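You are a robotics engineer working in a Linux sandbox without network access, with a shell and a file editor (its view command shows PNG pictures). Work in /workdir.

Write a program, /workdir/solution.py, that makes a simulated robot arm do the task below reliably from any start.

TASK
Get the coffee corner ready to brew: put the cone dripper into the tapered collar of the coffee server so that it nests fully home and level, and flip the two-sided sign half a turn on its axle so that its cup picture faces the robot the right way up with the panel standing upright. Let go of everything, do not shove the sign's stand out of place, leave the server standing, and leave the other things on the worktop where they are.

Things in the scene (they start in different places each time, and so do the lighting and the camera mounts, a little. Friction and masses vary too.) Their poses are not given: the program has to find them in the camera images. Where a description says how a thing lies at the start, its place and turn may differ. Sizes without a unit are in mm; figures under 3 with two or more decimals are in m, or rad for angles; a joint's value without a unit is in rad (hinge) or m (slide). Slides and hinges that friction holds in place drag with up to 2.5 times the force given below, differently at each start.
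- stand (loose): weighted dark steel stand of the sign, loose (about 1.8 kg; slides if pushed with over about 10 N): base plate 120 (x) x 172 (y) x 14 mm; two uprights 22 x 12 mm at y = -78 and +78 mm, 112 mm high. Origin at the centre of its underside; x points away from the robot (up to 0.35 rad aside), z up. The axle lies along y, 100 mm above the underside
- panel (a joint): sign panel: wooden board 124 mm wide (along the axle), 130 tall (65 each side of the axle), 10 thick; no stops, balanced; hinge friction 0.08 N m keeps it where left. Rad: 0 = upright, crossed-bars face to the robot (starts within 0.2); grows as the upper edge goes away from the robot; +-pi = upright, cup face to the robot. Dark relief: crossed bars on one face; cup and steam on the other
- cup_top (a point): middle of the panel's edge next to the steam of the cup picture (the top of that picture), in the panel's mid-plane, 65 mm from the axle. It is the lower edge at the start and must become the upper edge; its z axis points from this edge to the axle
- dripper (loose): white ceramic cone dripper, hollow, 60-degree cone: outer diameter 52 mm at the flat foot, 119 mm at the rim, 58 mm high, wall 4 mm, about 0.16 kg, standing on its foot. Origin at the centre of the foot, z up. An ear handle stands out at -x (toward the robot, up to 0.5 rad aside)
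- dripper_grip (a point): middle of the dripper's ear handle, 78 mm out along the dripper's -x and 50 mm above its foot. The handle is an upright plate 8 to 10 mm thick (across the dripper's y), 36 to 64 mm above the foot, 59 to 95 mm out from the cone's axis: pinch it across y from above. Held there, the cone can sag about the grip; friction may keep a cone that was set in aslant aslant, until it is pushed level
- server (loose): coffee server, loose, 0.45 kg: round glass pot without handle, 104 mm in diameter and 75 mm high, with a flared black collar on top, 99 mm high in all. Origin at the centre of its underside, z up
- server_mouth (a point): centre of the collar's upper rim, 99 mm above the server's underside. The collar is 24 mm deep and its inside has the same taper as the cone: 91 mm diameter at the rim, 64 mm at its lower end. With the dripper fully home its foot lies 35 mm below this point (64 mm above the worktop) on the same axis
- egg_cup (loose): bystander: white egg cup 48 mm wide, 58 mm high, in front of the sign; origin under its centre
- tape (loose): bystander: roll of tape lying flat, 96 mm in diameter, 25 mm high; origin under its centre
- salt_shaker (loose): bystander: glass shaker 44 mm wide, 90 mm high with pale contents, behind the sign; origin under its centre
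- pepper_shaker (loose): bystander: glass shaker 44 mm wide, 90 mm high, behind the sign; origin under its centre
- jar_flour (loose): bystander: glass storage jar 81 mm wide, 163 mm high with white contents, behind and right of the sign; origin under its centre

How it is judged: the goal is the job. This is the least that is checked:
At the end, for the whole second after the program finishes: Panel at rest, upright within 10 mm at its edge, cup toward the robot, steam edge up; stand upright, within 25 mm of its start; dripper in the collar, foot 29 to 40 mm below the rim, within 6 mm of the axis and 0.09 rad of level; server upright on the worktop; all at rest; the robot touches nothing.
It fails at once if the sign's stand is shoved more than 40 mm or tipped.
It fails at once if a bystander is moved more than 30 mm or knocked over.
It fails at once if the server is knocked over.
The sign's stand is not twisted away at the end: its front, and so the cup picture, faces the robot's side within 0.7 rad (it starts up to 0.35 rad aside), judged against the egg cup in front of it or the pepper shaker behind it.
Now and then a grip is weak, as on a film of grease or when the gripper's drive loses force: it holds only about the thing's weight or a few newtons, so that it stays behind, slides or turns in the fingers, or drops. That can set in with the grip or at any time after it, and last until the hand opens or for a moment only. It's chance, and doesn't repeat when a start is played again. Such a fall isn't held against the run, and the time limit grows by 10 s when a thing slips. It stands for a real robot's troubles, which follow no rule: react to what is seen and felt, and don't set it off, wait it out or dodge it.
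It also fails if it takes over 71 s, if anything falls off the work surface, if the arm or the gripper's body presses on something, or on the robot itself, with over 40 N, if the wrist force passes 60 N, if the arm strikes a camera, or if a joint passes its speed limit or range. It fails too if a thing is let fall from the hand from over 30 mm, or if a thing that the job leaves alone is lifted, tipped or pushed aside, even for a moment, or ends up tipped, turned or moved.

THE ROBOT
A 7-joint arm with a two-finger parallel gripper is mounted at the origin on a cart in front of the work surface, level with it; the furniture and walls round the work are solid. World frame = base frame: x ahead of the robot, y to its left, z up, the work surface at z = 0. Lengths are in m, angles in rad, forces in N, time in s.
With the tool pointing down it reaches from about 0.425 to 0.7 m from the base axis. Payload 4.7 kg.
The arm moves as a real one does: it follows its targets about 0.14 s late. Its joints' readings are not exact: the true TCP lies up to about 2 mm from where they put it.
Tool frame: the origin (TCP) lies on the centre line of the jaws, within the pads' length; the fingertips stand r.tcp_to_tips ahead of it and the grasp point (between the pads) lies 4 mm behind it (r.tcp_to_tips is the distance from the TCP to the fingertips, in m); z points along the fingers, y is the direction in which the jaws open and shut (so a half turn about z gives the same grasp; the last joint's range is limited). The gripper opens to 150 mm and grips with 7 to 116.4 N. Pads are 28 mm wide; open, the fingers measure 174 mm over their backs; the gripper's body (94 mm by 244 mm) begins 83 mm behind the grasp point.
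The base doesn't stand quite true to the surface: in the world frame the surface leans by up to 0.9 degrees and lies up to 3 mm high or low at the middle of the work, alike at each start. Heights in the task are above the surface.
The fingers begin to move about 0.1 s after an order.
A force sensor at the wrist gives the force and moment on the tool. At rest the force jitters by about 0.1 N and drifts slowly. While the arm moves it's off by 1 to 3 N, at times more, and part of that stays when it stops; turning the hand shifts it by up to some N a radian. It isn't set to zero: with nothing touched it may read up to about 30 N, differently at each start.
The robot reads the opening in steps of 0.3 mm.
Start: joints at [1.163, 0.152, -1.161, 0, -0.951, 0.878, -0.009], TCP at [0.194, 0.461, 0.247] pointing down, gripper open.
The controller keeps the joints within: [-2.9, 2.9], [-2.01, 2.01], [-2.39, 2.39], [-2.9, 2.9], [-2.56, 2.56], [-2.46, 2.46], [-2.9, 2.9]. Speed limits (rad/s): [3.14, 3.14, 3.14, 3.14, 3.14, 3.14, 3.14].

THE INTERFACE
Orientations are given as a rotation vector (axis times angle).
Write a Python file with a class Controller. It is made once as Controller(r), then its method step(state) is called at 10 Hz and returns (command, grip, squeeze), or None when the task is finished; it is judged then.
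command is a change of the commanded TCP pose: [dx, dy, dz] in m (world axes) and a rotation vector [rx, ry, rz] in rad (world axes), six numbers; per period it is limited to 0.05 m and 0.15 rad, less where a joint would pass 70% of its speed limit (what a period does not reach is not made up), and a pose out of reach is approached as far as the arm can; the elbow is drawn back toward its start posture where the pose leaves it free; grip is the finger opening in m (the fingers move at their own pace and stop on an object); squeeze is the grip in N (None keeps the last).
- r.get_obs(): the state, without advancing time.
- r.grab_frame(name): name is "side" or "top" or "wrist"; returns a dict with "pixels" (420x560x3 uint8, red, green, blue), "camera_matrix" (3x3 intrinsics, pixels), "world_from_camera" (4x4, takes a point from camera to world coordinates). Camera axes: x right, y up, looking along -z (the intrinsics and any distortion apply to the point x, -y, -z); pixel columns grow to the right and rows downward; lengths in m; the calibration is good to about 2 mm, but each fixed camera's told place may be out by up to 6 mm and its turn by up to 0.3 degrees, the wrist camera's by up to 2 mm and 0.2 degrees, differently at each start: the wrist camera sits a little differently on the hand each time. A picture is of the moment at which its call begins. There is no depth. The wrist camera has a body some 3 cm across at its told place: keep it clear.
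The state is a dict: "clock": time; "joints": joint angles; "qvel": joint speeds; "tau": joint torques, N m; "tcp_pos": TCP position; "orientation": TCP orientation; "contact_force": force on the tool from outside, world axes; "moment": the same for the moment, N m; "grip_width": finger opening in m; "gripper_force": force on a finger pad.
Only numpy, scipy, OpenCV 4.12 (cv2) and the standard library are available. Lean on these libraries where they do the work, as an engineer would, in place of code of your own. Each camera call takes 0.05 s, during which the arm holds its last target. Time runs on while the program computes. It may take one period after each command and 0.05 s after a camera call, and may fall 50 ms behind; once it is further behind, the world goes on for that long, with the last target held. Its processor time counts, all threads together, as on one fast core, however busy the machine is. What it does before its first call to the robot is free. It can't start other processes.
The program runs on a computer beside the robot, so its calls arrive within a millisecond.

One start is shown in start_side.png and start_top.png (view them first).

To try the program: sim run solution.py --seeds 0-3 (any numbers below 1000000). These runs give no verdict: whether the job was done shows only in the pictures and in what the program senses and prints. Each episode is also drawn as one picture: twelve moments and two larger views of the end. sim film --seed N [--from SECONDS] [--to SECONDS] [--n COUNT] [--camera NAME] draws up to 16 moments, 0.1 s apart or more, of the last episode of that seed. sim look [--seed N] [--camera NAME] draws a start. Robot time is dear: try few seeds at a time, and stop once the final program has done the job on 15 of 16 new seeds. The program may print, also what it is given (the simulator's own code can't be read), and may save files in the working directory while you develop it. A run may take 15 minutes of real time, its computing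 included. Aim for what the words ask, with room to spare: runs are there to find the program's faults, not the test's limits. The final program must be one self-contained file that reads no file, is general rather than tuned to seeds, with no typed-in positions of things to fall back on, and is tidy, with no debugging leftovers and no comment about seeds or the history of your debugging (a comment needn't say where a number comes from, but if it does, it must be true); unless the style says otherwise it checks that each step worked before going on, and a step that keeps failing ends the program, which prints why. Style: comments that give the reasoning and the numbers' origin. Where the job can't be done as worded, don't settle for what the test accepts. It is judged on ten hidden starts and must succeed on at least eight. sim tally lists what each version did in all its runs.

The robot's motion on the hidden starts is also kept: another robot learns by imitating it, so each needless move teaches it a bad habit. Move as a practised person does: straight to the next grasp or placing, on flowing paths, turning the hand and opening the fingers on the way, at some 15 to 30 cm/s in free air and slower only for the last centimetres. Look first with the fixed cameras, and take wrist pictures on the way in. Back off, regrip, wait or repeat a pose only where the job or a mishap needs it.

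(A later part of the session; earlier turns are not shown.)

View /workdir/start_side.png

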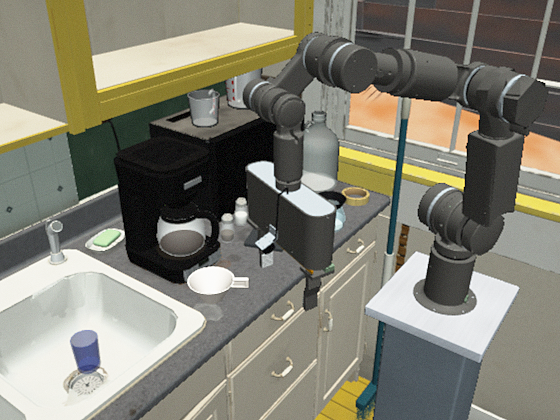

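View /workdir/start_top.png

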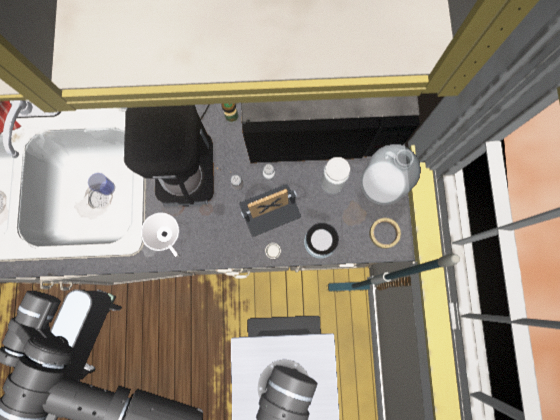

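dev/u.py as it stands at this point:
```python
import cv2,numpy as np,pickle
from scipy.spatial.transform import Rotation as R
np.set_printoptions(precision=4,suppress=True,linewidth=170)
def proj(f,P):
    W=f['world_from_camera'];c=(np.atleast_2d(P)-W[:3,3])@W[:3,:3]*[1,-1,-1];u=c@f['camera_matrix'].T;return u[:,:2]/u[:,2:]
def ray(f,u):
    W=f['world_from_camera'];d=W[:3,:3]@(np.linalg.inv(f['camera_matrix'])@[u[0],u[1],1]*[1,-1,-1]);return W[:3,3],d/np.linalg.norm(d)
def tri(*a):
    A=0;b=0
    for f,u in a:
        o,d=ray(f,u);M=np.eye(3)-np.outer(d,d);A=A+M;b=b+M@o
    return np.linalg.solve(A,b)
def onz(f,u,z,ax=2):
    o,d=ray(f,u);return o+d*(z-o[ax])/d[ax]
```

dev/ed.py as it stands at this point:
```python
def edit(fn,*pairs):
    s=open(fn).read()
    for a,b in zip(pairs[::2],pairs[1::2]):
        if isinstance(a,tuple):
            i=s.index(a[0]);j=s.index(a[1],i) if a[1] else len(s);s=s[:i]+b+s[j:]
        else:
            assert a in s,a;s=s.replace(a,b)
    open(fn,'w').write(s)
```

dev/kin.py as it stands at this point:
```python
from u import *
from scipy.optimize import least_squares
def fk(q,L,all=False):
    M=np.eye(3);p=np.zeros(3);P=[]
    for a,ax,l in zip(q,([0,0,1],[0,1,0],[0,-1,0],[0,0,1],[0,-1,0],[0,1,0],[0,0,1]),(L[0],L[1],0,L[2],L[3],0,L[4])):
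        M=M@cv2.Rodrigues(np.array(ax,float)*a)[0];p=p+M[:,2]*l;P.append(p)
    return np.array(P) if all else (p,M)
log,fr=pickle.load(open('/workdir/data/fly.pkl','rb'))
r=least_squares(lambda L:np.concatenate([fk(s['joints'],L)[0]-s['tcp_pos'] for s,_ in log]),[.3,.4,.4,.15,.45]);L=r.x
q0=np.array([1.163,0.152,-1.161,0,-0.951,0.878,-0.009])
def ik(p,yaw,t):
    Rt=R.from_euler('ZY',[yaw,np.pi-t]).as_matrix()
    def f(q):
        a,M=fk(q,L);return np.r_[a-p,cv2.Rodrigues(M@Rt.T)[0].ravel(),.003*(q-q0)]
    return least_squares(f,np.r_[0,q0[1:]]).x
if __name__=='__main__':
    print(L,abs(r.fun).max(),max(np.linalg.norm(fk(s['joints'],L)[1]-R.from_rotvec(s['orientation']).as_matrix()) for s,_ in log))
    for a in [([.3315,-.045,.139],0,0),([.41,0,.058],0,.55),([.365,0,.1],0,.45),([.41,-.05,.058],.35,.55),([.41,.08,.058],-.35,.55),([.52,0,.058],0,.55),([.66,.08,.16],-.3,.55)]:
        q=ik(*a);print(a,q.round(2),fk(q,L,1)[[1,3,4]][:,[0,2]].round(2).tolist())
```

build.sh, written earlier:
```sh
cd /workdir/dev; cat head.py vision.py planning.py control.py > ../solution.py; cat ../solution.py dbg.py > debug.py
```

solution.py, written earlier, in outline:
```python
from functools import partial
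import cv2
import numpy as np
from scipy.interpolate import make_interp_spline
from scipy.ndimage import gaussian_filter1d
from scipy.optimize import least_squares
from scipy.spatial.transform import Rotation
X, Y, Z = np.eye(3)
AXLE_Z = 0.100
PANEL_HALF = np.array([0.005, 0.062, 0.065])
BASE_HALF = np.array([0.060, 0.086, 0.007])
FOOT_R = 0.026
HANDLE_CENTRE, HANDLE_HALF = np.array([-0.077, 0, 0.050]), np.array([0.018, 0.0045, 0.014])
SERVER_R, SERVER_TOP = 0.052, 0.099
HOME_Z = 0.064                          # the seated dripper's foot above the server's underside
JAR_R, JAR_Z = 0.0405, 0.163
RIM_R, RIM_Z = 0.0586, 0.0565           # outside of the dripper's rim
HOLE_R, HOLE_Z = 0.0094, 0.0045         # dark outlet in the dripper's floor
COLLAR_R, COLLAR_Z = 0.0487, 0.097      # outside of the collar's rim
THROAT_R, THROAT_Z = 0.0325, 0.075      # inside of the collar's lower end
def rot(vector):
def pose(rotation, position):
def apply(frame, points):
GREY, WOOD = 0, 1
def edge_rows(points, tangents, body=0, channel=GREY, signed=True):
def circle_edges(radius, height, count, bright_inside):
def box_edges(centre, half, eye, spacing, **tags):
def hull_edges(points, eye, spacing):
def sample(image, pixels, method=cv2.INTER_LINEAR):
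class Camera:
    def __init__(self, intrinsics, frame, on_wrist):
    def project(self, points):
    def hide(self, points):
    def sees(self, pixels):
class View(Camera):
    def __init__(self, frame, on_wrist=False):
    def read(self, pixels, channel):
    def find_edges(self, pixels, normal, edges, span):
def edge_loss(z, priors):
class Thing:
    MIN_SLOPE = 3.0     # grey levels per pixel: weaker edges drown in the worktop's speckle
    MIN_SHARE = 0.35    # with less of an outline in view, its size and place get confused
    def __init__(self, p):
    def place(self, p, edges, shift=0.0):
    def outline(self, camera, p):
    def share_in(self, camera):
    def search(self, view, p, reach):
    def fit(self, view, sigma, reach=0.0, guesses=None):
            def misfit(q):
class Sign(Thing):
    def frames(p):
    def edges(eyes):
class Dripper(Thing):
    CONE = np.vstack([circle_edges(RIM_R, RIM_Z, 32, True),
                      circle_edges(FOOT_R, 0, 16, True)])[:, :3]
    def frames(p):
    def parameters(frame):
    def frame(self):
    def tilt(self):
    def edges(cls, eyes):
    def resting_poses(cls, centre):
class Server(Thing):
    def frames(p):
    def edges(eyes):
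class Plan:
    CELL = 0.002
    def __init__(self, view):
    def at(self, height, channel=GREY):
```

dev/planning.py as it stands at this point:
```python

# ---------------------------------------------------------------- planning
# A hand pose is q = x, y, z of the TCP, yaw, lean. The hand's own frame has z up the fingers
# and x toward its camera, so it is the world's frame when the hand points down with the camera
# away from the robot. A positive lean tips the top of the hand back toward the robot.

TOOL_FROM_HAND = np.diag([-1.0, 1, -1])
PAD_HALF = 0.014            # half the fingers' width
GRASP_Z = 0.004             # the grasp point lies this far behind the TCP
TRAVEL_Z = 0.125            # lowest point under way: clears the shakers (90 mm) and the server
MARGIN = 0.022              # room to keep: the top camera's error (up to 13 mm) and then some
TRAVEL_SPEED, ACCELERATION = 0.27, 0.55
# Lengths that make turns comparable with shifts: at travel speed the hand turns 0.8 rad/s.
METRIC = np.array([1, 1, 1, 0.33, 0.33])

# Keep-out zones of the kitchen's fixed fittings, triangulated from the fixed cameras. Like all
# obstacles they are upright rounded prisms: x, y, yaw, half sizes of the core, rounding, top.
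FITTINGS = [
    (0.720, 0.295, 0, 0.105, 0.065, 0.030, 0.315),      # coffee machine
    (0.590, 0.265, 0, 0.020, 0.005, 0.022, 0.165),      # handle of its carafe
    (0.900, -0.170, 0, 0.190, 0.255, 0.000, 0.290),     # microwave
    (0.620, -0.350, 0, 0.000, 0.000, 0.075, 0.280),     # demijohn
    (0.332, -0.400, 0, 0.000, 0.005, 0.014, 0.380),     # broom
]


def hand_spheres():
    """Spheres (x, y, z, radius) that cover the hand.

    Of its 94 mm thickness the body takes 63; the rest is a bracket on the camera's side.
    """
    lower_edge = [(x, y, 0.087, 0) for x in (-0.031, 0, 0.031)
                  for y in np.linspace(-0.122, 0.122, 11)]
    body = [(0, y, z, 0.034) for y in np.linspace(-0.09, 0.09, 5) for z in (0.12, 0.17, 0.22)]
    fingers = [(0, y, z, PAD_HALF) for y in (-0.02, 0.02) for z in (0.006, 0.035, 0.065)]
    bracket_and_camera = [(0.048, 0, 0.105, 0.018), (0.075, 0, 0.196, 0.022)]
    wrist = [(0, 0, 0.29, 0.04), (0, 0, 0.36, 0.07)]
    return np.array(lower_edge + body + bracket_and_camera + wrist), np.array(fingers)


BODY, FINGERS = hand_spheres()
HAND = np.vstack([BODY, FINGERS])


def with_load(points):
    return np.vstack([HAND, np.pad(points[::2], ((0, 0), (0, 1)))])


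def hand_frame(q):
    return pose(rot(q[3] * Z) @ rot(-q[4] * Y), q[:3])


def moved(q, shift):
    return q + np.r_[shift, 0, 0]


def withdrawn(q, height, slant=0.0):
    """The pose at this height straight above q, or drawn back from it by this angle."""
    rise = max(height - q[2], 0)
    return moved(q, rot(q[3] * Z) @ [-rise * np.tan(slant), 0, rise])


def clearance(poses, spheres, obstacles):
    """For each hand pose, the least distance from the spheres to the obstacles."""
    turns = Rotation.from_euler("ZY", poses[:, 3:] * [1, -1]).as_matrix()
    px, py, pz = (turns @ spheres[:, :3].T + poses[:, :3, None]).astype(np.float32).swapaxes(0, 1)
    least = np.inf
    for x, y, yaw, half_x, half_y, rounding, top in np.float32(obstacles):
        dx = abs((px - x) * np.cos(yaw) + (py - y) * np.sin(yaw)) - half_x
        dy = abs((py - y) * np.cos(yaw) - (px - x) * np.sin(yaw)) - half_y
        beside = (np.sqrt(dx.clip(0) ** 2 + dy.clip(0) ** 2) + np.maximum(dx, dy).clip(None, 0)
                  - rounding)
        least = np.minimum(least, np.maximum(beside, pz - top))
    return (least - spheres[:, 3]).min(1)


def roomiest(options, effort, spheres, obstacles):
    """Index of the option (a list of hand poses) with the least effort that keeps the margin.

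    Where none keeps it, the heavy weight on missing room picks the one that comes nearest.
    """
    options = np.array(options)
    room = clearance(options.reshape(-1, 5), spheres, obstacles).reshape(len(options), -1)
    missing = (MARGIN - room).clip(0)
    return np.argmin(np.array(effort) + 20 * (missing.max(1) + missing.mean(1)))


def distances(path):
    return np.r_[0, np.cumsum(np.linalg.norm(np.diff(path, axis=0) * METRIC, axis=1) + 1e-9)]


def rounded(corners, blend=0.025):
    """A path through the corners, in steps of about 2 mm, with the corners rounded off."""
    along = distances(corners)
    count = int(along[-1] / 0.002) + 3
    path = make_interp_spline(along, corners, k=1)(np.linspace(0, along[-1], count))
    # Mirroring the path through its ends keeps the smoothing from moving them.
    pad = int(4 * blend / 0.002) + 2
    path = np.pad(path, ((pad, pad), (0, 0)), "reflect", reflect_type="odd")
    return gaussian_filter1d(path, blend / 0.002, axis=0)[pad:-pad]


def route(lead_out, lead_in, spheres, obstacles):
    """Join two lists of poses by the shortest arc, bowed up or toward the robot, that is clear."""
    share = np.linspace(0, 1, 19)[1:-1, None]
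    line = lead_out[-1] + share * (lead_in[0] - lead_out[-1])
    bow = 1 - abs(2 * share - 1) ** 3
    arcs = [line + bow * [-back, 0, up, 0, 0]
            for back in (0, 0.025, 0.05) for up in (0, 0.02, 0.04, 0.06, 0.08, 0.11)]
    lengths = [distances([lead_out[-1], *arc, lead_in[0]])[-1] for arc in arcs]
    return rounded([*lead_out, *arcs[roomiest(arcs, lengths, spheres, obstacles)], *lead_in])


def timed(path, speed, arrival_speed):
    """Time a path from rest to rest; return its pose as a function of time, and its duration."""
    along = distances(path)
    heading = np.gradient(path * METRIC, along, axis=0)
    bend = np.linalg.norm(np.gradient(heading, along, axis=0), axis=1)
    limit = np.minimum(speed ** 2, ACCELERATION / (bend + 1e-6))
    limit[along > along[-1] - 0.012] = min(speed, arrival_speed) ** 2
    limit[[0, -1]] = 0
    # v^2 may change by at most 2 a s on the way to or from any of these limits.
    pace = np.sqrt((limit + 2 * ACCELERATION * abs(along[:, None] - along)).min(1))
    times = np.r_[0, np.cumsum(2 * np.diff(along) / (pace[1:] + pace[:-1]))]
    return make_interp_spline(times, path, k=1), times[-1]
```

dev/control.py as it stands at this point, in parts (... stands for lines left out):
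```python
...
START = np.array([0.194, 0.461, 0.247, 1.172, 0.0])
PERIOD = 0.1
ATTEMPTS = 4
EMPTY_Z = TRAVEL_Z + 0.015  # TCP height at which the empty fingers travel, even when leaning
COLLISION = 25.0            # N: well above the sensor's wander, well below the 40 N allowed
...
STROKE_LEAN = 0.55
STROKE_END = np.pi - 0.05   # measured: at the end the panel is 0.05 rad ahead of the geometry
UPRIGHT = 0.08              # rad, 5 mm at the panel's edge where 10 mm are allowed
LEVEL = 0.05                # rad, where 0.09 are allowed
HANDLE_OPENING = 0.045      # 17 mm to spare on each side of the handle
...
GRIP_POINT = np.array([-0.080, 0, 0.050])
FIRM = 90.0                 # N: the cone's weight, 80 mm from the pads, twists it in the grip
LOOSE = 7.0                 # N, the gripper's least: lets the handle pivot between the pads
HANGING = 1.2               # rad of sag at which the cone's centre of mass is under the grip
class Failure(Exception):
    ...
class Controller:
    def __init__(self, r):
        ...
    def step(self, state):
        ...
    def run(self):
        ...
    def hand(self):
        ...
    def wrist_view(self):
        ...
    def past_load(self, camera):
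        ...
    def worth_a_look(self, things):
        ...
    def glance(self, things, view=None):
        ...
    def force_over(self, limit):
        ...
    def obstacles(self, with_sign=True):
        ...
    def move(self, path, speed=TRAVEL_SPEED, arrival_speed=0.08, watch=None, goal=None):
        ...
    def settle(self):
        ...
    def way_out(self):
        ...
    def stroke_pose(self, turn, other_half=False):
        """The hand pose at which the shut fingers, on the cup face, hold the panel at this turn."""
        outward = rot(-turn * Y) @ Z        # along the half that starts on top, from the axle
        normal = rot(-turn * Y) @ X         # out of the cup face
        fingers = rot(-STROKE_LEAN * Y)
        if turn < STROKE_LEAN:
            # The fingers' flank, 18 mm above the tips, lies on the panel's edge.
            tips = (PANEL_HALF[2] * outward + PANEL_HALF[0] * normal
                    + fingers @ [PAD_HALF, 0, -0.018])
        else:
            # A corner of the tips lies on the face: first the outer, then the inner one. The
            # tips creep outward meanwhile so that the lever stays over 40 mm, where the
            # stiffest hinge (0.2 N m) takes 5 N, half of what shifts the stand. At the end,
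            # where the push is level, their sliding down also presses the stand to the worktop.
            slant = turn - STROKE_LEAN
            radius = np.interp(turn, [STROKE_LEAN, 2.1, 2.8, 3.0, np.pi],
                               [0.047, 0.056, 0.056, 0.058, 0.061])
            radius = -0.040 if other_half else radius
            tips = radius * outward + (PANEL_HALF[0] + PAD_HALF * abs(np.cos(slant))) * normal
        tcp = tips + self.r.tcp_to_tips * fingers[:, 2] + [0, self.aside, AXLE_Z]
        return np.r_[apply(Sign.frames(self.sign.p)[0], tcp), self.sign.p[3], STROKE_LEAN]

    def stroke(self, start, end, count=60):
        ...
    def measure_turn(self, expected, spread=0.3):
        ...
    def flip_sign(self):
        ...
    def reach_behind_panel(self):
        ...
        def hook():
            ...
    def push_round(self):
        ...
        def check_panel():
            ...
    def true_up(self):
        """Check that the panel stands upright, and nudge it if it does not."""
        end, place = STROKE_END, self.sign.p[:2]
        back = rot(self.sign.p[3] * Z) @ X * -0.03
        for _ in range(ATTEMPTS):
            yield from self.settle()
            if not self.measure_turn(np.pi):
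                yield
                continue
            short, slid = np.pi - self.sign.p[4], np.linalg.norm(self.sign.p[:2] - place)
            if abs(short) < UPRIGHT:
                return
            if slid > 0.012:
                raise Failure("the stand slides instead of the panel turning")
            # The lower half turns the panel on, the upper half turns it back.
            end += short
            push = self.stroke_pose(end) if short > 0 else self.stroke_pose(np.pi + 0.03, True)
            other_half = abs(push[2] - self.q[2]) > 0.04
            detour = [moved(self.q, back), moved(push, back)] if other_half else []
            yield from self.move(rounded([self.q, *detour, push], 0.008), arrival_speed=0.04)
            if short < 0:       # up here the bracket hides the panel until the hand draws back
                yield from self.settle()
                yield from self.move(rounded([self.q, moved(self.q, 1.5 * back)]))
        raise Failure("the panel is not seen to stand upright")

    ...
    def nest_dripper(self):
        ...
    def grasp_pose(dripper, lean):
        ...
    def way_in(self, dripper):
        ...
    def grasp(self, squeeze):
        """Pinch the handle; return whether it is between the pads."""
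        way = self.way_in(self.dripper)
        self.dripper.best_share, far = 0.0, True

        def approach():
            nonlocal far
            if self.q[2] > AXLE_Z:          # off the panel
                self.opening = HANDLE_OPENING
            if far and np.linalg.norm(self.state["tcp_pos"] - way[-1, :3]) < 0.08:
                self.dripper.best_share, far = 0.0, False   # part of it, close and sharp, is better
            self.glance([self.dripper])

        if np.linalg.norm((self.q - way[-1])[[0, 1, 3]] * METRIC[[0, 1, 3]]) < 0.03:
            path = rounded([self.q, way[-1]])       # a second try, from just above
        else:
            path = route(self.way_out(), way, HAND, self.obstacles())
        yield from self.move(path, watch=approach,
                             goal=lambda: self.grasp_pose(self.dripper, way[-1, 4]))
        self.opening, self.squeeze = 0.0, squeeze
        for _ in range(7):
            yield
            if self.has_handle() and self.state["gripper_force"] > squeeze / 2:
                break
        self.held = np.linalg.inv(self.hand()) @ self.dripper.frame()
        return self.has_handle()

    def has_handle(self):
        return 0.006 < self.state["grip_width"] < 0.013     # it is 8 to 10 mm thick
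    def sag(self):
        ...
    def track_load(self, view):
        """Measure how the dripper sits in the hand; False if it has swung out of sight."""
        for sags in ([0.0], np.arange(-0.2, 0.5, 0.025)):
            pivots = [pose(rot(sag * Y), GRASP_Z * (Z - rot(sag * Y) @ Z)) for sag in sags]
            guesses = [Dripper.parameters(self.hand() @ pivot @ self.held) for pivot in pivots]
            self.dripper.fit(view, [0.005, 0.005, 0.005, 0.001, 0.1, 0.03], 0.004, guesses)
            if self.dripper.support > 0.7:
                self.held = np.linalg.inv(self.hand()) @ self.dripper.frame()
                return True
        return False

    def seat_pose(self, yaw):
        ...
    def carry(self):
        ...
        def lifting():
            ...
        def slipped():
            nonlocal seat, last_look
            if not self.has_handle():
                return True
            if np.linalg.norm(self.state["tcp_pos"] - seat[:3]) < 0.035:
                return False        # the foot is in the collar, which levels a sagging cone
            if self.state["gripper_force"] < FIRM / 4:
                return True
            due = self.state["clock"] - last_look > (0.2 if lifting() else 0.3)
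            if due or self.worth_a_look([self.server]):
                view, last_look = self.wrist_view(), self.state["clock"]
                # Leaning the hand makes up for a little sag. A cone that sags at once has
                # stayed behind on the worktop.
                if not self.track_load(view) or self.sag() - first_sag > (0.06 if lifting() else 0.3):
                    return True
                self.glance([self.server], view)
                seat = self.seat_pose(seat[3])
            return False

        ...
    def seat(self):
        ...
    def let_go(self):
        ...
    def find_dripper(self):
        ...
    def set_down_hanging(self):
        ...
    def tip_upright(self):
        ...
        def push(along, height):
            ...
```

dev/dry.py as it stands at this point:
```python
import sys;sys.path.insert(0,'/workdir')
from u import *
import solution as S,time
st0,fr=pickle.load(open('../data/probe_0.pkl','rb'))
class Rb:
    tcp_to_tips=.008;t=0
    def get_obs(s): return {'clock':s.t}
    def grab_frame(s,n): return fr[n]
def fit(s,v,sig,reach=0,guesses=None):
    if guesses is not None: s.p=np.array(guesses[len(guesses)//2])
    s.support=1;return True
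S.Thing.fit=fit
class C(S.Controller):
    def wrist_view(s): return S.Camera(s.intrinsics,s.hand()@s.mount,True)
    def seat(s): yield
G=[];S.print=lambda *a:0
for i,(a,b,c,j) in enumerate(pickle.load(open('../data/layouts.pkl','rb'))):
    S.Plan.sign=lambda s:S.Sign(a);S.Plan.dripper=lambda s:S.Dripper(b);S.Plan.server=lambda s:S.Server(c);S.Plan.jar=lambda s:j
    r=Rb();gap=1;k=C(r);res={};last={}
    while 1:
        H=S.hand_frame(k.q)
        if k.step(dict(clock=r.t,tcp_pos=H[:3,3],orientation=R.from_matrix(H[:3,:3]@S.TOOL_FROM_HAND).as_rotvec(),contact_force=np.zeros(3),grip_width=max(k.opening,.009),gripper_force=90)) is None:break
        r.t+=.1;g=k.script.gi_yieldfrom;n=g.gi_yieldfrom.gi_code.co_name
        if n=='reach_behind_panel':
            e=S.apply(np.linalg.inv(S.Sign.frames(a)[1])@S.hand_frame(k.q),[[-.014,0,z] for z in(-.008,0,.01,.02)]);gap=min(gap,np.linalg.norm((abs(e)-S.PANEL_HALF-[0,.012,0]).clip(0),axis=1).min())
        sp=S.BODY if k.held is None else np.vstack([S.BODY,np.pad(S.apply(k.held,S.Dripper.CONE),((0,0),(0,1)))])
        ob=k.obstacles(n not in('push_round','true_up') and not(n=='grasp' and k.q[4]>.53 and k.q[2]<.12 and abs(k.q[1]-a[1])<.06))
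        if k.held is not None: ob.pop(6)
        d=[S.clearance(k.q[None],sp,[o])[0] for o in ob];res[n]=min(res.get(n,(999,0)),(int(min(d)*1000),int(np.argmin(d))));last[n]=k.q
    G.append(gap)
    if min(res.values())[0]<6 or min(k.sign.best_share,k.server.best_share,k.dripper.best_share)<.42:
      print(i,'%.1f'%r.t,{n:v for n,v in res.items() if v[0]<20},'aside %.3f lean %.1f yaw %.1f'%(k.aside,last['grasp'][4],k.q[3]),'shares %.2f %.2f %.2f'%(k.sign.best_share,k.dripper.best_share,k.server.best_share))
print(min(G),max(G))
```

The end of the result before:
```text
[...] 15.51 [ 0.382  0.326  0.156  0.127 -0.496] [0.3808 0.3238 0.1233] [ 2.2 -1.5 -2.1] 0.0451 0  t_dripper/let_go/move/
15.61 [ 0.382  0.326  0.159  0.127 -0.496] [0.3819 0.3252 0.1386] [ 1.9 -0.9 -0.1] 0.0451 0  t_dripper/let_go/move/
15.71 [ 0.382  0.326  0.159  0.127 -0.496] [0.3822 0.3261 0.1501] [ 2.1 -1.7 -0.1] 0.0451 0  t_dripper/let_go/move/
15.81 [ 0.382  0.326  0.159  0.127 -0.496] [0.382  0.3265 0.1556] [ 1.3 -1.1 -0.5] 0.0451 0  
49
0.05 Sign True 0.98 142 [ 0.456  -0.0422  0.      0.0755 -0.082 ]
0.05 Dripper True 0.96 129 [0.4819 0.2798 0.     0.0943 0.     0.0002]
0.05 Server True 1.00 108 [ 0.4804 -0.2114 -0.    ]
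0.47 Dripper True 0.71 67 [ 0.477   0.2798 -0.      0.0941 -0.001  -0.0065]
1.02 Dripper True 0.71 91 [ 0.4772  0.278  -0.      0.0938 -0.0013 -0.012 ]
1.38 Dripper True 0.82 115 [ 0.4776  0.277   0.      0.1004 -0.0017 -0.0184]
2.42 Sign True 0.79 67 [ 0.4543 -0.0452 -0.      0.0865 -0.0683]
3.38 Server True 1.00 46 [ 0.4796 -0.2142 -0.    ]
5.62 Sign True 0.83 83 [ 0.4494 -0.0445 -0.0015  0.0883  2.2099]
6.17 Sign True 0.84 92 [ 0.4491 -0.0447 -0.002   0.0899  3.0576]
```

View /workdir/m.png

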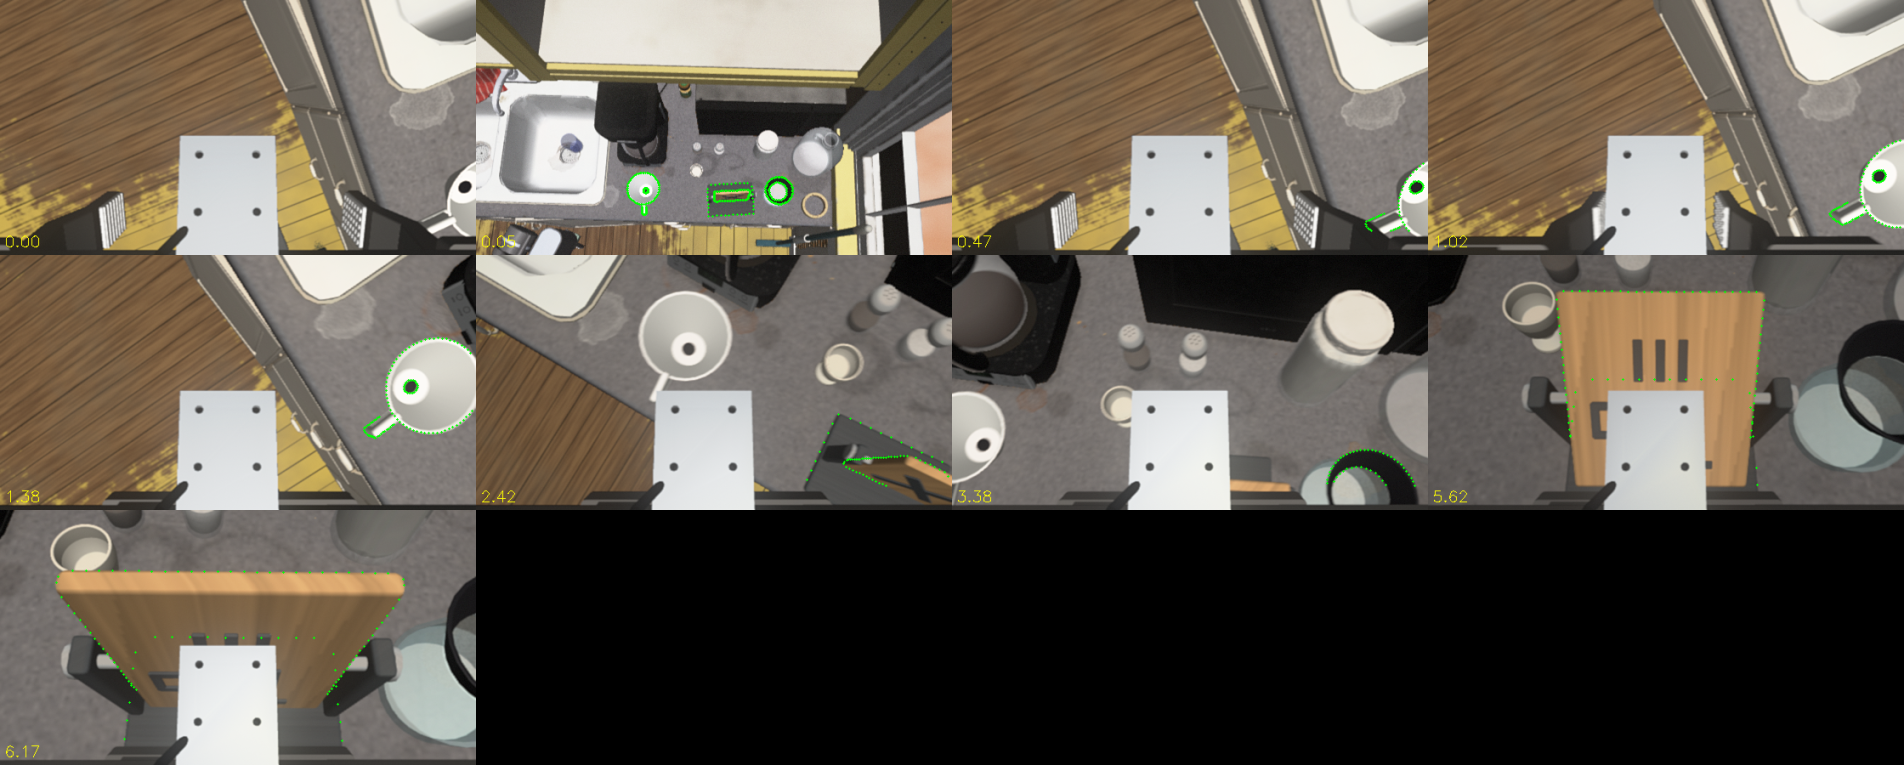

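```bash
cd /workdir/dev; python3 -c "
from u import *
import sys,glob;sys.path.insert(0,'..');import solution as S
for f,a,b in(('r19070954',3.5,11.2),('r76435747',5,7.3)):
  L=pickle.load(open(f'../data/{f}.pkl','rb'))['log']
  for k,(st,q,*_) in enumerate(L):
    if a<st['clock']<b and (k%2==0 or 4.8<st['clock']<6):
        q=(L[k-3][1]+L[k-2][1])/2;H=S.rot(st['orientation'])@S.TOOL_FROM_HAND
        print('%.2f'%st['clock'],st['joints'].round(3),'%.2f'%abs(st['qvel']).max(),R.from_matrix(H@S.hand_frame(q)[:3,:3].T).as_rotvec().round(3),((st['tcp_pos']-q[:3])*1000).round(1))
for f in glob.glob('../data/r*.pkl'):
  L=pickle.load(open(f,'rb'))['log'];g=[s['gripper_force'] for s,q,o,h,n in L if 'carry' in n];e=[(s['tcp_pos']-L[k-1][1][:3])*1000 for k,(s,q,o,h,n) in enumerate(L) if 'carry' in n]
  v=max(L,key=lambda l:abs(l[0]['qvel']).max())[0]
  if g:print(f,round(min(g)),e[0].round(1),'J3 %.2f'%min(l[0]['joints'][2] for l in L),'%.1f'%v['clock'],v['qvel'].round(1))
"
```

```text
3.64 [ 0.511 -0.329 -1.948 -0.361 -0.826  0.269  0.741] 0.10 [-0.     0.001 -0.001] [-0.2 -0.7 -1. ]
3.84 [ 0.512 -0.328 -1.96  -0.365 -0.821  0.264  0.749] 0.09 [-0.001  0.001 -0.002] [-0.5 -1.3 -1.1]
4.04 [ 0.549 -0.373 -1.984 -0.376 -0.839  0.272  0.779] 0.32 [ 0.003 -0.004  0.   ] [-0.3  0.9 -0.2]
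4.24 [ 0.61  -0.437 -2.03  -0.399 -0.866  0.282  0.832] 0.33 [ 0.002 -0.007  0.003] [1.2 1.  0.8]
4.44 [ 0.679 -0.496 -2.085 -0.424 -0.889  0.288  0.898] 0.35 [ 0.003 -0.007  0.004] [1.5 1.6 0.5]
4.64 [ 0.741 -0.538 -2.146 -0.448 -0.9    0.288  0.968] 0.34 [ 0.003 -0.006  0.004] [ 2.1  1.5 -0. ]
4.84 [ 0.778 -0.549 -2.208 -0.468 -0.895  0.269  1.027] 0.30 [-0.    -0.002  0.002] [ 1.2 -0.2 -1. ]
4.94 [ 0.782 -0.544 -2.234 -0.476 -0.882  0.253  1.046] 0.25 [-0.    -0.004  0.002] [ 1.9 -0.4  0.4]
5.04 [ 0.777 -0.527 -2.256 -0.483 -0.865  0.235  1.059] 0.22 [-0.001 -0.003  0.004] [ 1.7 -0.1  0.5]
5.14 [ 0.762 -0.501 -2.271 -0.488 -0.844  0.214  1.065] 0.30 [-0.002 -0.002  0.004] [ 1.6 -0.1  0.7]
5.29 [ 0.733 -0.461 -2.279 -0.494 -0.815  0.187  1.065] 0.26 [-0.001 -0.002  0.002] [ 3.2 -0.3 -1.3]
5.39 [ 0.711 -0.433 -2.281 -0.496 -0.796  0.169  1.061] 0.25 [ 0.    -0.003  0.002] [1.3 0.5 1. ]
5.49 [ 0.695 -0.412 -2.282 -0.497 -0.781  0.157  1.056] 0.18 [ 0.001 -0.002  0.002] [-0.4  1.   1.8]
5.59 [ 0.684 -0.396 -2.282 -0.499 -0.771  0.148  1.053] 0.12 [ 0.    -0.001  0.003] [-0.9  1.2  1.3]
5.69 [ 0.678 -0.388 -2.282 -0.499 -0.766  0.144  1.051] 0.05 [-0.    -0.     0.004] [-1.5  1.5  1.4]
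5.79 [ 0.677 -0.385 -2.282 -0.5   -0.764  0.143  1.05 ] 0.01 [-0.001 -0.     0.004] [-1.6  1.6  1.3]
5.89 [ 0.677 -0.384 -2.282 -0.5   -0.764  0.142  1.05 ] 0.00 [-0.001  0.     0.005] [-1.6  1.6  1.1]
5.99 [ 0.676 -0.384 -2.282 -0.5   -0.764  0.142  1.05 ] 0.00 [-0.001  0.     0.005] [-1.6  1.7  1. ]
6.09 [ 0.676 -0.384 -2.282 -0.5   -0.764  0.142  1.05 ] 0.00 [-0.001  0.     0.005] [-1.5  1.7  1. ]
6.34 [ 0.675 -0.377 -2.282 -0.501 -0.76   0.14   1.058] 0.09 [0.002 0.001 0.   ] [-1.8  2.2 -0.1]
6.54 [ 0.67  -0.364 -2.282 -0.503 -0.752  0.135  1.06 ] 0.03 [0.003 0.002 0.001] [-3.8  2.8 -0.8]
6.74 [ 0.67  -0.362 -2.282 -0.503 -0.751  0.134  1.06 ] 0.00 [0.002 0.002 0.001] [-3.9  2.9 -1.1]
6.94 [ 0.669 -0.362 -2.282 -0.503 -0.751  0.134  1.06 ] 0.00 [0.002 0.002 0.001] [-3.9  2.9 -1.1]
7.19 [ 0.67  -0.365 -2.283 -0.503 -0.752  0.134  1.058] 0.09 [0.002 0.002 0.003] [-3.3  2.8 -1.7]
7.39 [ 0.684 -0.414 -2.277 -0.494 -0.789  0.162  1.046] 0.39 [-0.006  0.003 -0.005] [-3.2 -4.1 -1.4]
7.59 [ 0.74  -0.508 -2.249 -0.479 -0.858  0.225  1.041] 0.48 [-0.004 -0.    -0.008] [-1.1 -4.8 -0.1]
7.79 [ 0.791 -0.589 -2.214 -0.458 -0.922  0.278  1.01 ] 0.45 [-0.002 -0.     0.007] [-0.4 -0.5 -2.2]
7.99 [ 0.732 -0.644 -2.193 -0.398 -0.962  0.284  0.874] 1.13 [-0.007  0.007  0.015] [-1.7 -2.2 -3.8]
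8.19 [ 0.511 -0.676 -2.171 -0.252 -0.995  0.249  0.548] 2.03 [-0.012  0.018  0.018] [-3.9 -3.9 -5.9]
8.44 [ 0.198 -0.661 -2.128 -0.055 -1.021  0.236  0.109] 2.07 [-0.011  0.007  0.006] [-4.2  3.4 -4.7]
8.64 [-0.068 -0.596 -2.072  0.075 -1.027  0.28  -0.256] 1.51 [-0.017 -0.004 -0.022] [-3.2  3.3 -4.2]
8.89 [-0.265 -0.482 -1.987  0.154 -1.024  0.36  -0.593] 1.31 [-0.013  0.003 -0.001] [-5.2  7.9 -4.5]
9.09 [-0.387 -0.37  -1.9    0.155 -1.01   0.429 -0.814] 0.84 [-0.019 -0.001 -0.019] [-6.6  2.8 -4.4]
9.29 [-0.448 -0.266 -1.813  0.142 -0.995  0.488 -0.981] 0.78 [-0.013 -0.005 -0.013] [-5.4  7.4 -3.7]
9.49 [-0.49  -0.17  -1.728  0.106 -0.979  0.539 -1.126] 0.68 [-0.012 -0.006 -0.011] [-5.3  7.4 -3.4]
9.69 [-0.518 -0.086 -1.65   0.063 -0.963  0.581 -1.252] 0.56 [-0.01  -0.009 -0.013] [-5.   8.2 -3.3]
9.89 [-0.536 -0.028 -1.603  0.034 -0.946  0.6   -1.34 ] 0.30 [-0.001 -0.015 -0.021] [-3.9 11.2 -4. ]
10.09 [-0.537  0.009 -1.597  0.015 -0.926  0.595 -1.373] 0.17 [ 0.001 -0.016 -0.027] [-2.9 10.4 -3. ]
10.34 [-0.522  0.048 -1.65   0.008 -0.888  0.535 -1.37 ] 0.33 [-0.003 -0.021 -0.026] [ 0.5  8.9 -4.8]
10.54 [-0.509  0.074 -1.691  0.008 -0.862  0.499 -1.359] 0.14 [-0.001 -0.016 -0.026] [-1.6  9.8 -1.2]
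10.74 [-0.505  0.084 -1.706  0.007 -0.851  0.484 -1.355] 0.03 [-0.001 -0.017 -0.026] [-1.4  9.8 -0.7]
10.94 [-0.504  0.085 -1.708  0.007 -0.849  0.482 -1.351] 1.36 [-0.002 -0.019 -0.03 ] [-0.8  9.5 -1.1]
11.19 [-0.504  0.085 -1.709  0.007 -0.848  0.482 -1.347] 0.03 [-0.002 -0.019 -0.033] [-0.6  9.5 -1.2]
5.06 [ 0.239 -0.575 -2.258 -0.114 -0.82   0.094  0.215] 0.22 [ 0.    -0.005 -0.002] [ 2.6 -1.2  0.2]
5.16 [ 0.238 -0.547 -2.272 -0.116 -0.798  0.075  0.211] 0.34 [-0.004 -0.003  0.006] [ 2.1 -0.4  0. ]
5.26 [ 0.234 -0.51  -2.278 -0.117 -0.773  0.057  0.223] 0.39 [ 0.001 -0.002 -0.002] [ 1.6 -0.2  0.3]
5.41 [ 0.229 -0.463 -2.278 -0.118 -0.743  0.039  0.224] 0.26 [ 0.003 -0.003 -0.004] [ 3.1  0.4 -1.2]
5.51 [ 0.225 -0.436 -2.279 -0.118 -0.727  0.031  0.221] 0.25 [ 0.002  0.    -0.003] [-0.3 -0.1 -1.5]
5.61 [ 0.222 -0.414 -2.279 -0.118 -0.714  0.025  0.218] 0.17 [-0.     0.004 -0.003] [-2.8 -0.8 -2.5]
5.71 [ 0.219 -0.401 -2.279 -0.118 -0.707  0.021  0.216] 0.08 [-0.001  0.006 -0.003] [-4.  -1.2 -3.3]
5.81 [ 0.219 -0.396 -2.278 -0.118 -0.704  0.02   0.215] 0.02 [-0.002  0.006 -0.003] [-4.2 -1.3 -3.4]
5.91 [ 0.218 -0.395 -2.278 -0.118 -0.704  0.019  0.215] 0.00 [-0.002  0.006 -0.003] [-4.  -1.3 -3.7]
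6.01 [ 0.218 -0.395 -2.278 -0.118 -0.703  0.019  0.215] 0.00 [-0.002  0.006 -0.003] [-3.9 -1.3 -3.7]
6.26 [ 0.218 -0.394 -2.278 -0.118 -0.702  0.019  0.215] 0.04 [-0.002  0.006 -0.003] [-3.7 -1.3 -4. ]
6.46 [ 0.216 -0.374 -2.276 -0.118 -0.693  0.017  0.215] 0.13 [-0.002  0.011 -0.003] [-5.7 -1.6 -6.7]
6.66 [ 0.214 -0.354 -2.265 -0.118 -0.684  0.015  0.212] 0.05 [-0.003  0.01  -0.001] [-5.1 -1.7 -4.8]
6.86 [ 0.212 -0.35  -2.26  -0.118 -0.682  0.014  0.21 ] 0.02 [-0.003  0.006 -0.   ] [-2.4 -1.5 -2.9]
7.06 [ 0.212 -0.35  -2.258 -0.116 -0.681  0.013  0.21 ] 0.01 [-0.001  0.002 -0.001] [-0.9 -0.9 -1.4]
../data/r85479655.pkl 90 [ 0.6 -1.1 -0.2] J3 -2.15 7.6 [ 1.1  0.2  0.3 -0.7 -0.1  0.3  1.9]
../data/r78128880.pkl 90 [ 0.9  0.6 -0.1] J3 -2.18 9.1 [-1.2  0.3  0.4  0.7 -0.2  0.3 -1.6]
../data/r78000879.pkl 91 [ 2.2 -0.6  0.2] J3 -2.29 11.8 [-0.8 -0.3 -0.2  0.1 -0.1  0.  -1.2]
../data/r34827579.pkl 90 [ 0.3 -0.3 -0.1] J3 -1.97 12.5 [ 0.7 -0.1 -0.   0.  -0.  -0.   1.1]
../data/r36094971.pkl 90 [ 0.4 -0.2 -0.1] J3 -2.02 12.8 [-1.  -0.1 -0.1 -0.  -0.  -0.  -0.5]
../data/r39690160.pkl 7 [ 0.6 -0.4 -0.1] J3 -2.23 15.3 [ 0.8  0.2  0.1 -0.   0.1  0.   1. ]
../data/r62764222.pkl 90 [ 0.1 -0.4 -0.1] J3 -1.97 12.2 [ 0.7 -0.1 -0.   0.  -0.  -0.   1.2]
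../data/r19070954.pkl 90 [-0.9  9.6 -1.1] J3 -2.28 8.4 [-1.4  0.2  0.2  0.8 -0.   0.  -2.1]
../data/r79342637.pkl 90 [ 0.2  0.2 -0.1] J3 -2.06 7.5 [ 1.   0.4  0.5 -0.5 -0.2  0.4  1.1]
../data/r76097380.pkl 90 [ 1.1 -1.4 -0. ] J3 -2.35 8.3 [ 1.3  0.5  0.4 -0.7 -0.   0.1  1.4]
../data/r43851247.pkl 90 [ 0.2 -1.   0.1] J3 -2.31 8.8 [-0.2  0.9  0.8 -0.3  0.   0.5 -0.2]
../data/r29726339.pkl 90 [ 0.3 -0.2 -0.2] J3 -2.19 13.0 [-1.  -0.   0.  -0.   0.  -0.  -0.5]
../data/r37746162.pkl 90 [ 1.3 -1.3  0.2] J3 -2.36 7.1 [-1.1  0.5  0.3  0.6  0.   0.2 -1.5]
../data/r76435747.pkl 90 [ 0.4 -0.8  0. ] J3 -2.28 8.6 [-0.4  1.   0.9 -0.  -0.   0.7 -0.6]
```

```bash
cd /workdir/dev; python3 - <<'E'
from ed import edit
edit('planning.py',
'''    bow = 1 - abs''','''    # Leaning back brings the wrist in toward the base and points the camera past the goal, so
    # the hand takes up such a lean late and gives it up early.
    first, last = lead_out[-1][4], lead_in[0][4]
    line[:, 4:] = min(first, last) + abs(last - first) * (share if last > first else 1 - share) ** 3
    bow = 1 - abs''',
'''    limit[along > along[-1] - 0.012] = min(speed, arrival_speed) ** 2
''','''    # The last joint turns up to twice as fast as the wrist swings about the base, and the robot
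    # drops motion beyond 2.2 rad/s: a swing of 0.65 rad/s leaves room for the periods of 0.15 s.
    wrist = path[:, 0] + 1j * path[:, 1] - WRIST_Z * np.sin(path[:, 4]) * np.exp(1j * path[:, 3])
    limit = np.minimum(limit, (0.65 / (abs(np.gradient(np.angle(wrist), along)) + 1e-6)) ** 2)
    limit[along > along[-1] - 0.012] = min(speed, arrival_speed) ** 2
''',
"(0, 0, 0.36, 0.07)","(0, 0, WRIST_Z, 0.07)",
"TRAVEL_Z = ","WRIST_Z = 0.358             # and the wrist's last hinge this far (fitted to joint readings)\nTRAVEL_Z = ")
edit('control.py',
'''        fingers = rot(-STROKE_LEAN * Y)
        if turn < STROKE_LEAN:''','''        # Leaning a little more toward the end keeps the elbow folding one way. If it had to
        # reverse, its friction would leave the fingers some 7 mm short.
        lean = STROKE_LEAN - np.interp(turn, [2.4, STROKE_END], [0.05, 0])
        fingers = rot(-lean * Y)
        if turn < lean:''',
"slant = turn - STROKE_LEAN","slant = turn - lean","[STROKE_LEAN, 2.1,","[lean, 2.1,","self.sign.p[3], STROKE_LEAN]","self.sign.p[3], lean]",
'''            end += short
''','''            # A nudge also frees what joint friction held back, so it asks for only two thirds.
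            end += short * 2 / 3
''',
'''            if self.state["gripper_force"] < FIRM / 4:
                return True
            due = self.state["clock"] - last_look > (0.2 if lifting() else 0.3)
''','''            due = (self.state["clock"] - last_look > (0.2 if lifting() else 0.3)
                   or self.state["gripper_force"] < FIRM / 2)
''',
'''        self.held = np.linalg.inv(self.hand()) @ self.dripper.frame()
        return self.has_handle()''','''        self.held = np.linalg.inv(self.hand()) @ self.dripper.frame()
        # The arm has had time to arrive. If it has not, the robot has dropped some motion.
        if np.linalg.norm(self.state["tcp_pos"] - self.q[:3]) > 0.005:
            self.sent, self.q = self.hand(), np.r_[self.state["tcp_pos"], self.q[3:]]
        return self.has_handle()''')
s=open('dry.py').read().replace("G.append(gap)","G.append([gap,k.sign.best_share,k.server.best_share,r.t])").replace("print(min(G),max(G))","print(np.percentile(G,[0,10,50,100],axis=0))");open('dry.py','w').write(s)
E
sh build.sh; python3 dry.py; python3 - <<'E'
import sys;sys.path.insert(0,'..')
from kin import *
import solution as S
class Rb: tcp_to_tips=.008
c=S.Controller(Rb());c.aside=0
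for p in ([.44,0,0,0,0],[.53,.05,0,-.3,0],[.62,.05,0,.1,0]):
    c.sign=S.Sign(p);Q=np.array([ik(q[:3],*q[3:]) for q in c.stroke(2.1,S.STROKE_END,8)]);print(Q[-1,2]);print(np.diff(Q,axis=0)[:,[1,2,4,5]].T)
E
```

```text
29 13.5 {'carry': (13, 5), 'seat': (13, 5)} aside 0.000 lean -0.0 yaw 0.3 shares 0.91 0.51 0.38
49 13.3 {'carry': (3, 1)} aside 0.000 lean -0.0 yaw 0.1 shares 0.84 0.50 1.00
52 13.4 {'carry': (3, 1)} aside 0.000 lean -0.0 yaw 0.1 shares 0.86 0.53 0.44
77 13.0 {'push_round': (13, 6), 'grasp': (0, 5), 'carry': (0, 5)} aside -0.030 lean -0.5 yaw 0.3 shares 0.94 0.59 0.50
[[ 0.01    0.6127  0.3843 12.1   ]
 [ 0.0103  0.8169  0.6519 12.7   ]
 [ 0.0116  0.8662  0.838  13.25  ]
 [ 0.0141  1.      1.     14.6   ]]
-2.389580858482312
[[ 0.0151  0.0177  0.0093  0.0107  0.0138  0.0173  0.0231]
 [-0.0071 -0.0055 -0.013  -0.0123 -0.0102 -0.0106 -0.009 ]
 [ 0.0131  0.0147  0.0149  0.0166  0.0181  0.021   0.0246]
 [-0.0091 -0.0085 -0.0164 -0.0166 -0.0161 -0.0172 -0.0177]]
-2.1227444842339875
[[ 0.0131  0.0147  0.0103  0.0113  0.0129  0.0157  0.0194]
 [-0.0039 -0.0021 -0.0104 -0.0097 -0.0076 -0.0075 -0.0057]
 [ 0.0095  0.0094  0.0129  0.0137  0.0138  0.015   0.0165]
 [-0.0084 -0.0087 -0.0115 -0.0115 -0.0113 -0.0125 -0.0132]]
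-1.9564990212926425
[[ 0.0142  0.0158  0.0106  0.0115  0.0133  0.016   0.0199]
 [-0.001   0.0011 -0.0078 -0.0069 -0.0044 -0.0039 -0.0011]
 [ 0.0084  0.0084  0.0128  0.0135  0.0136  0.015   0.0158]
 [-0.0068 -0.0063 -0.0147 -0.0151 -0.0143 -0.0151 -0.0154]]
```

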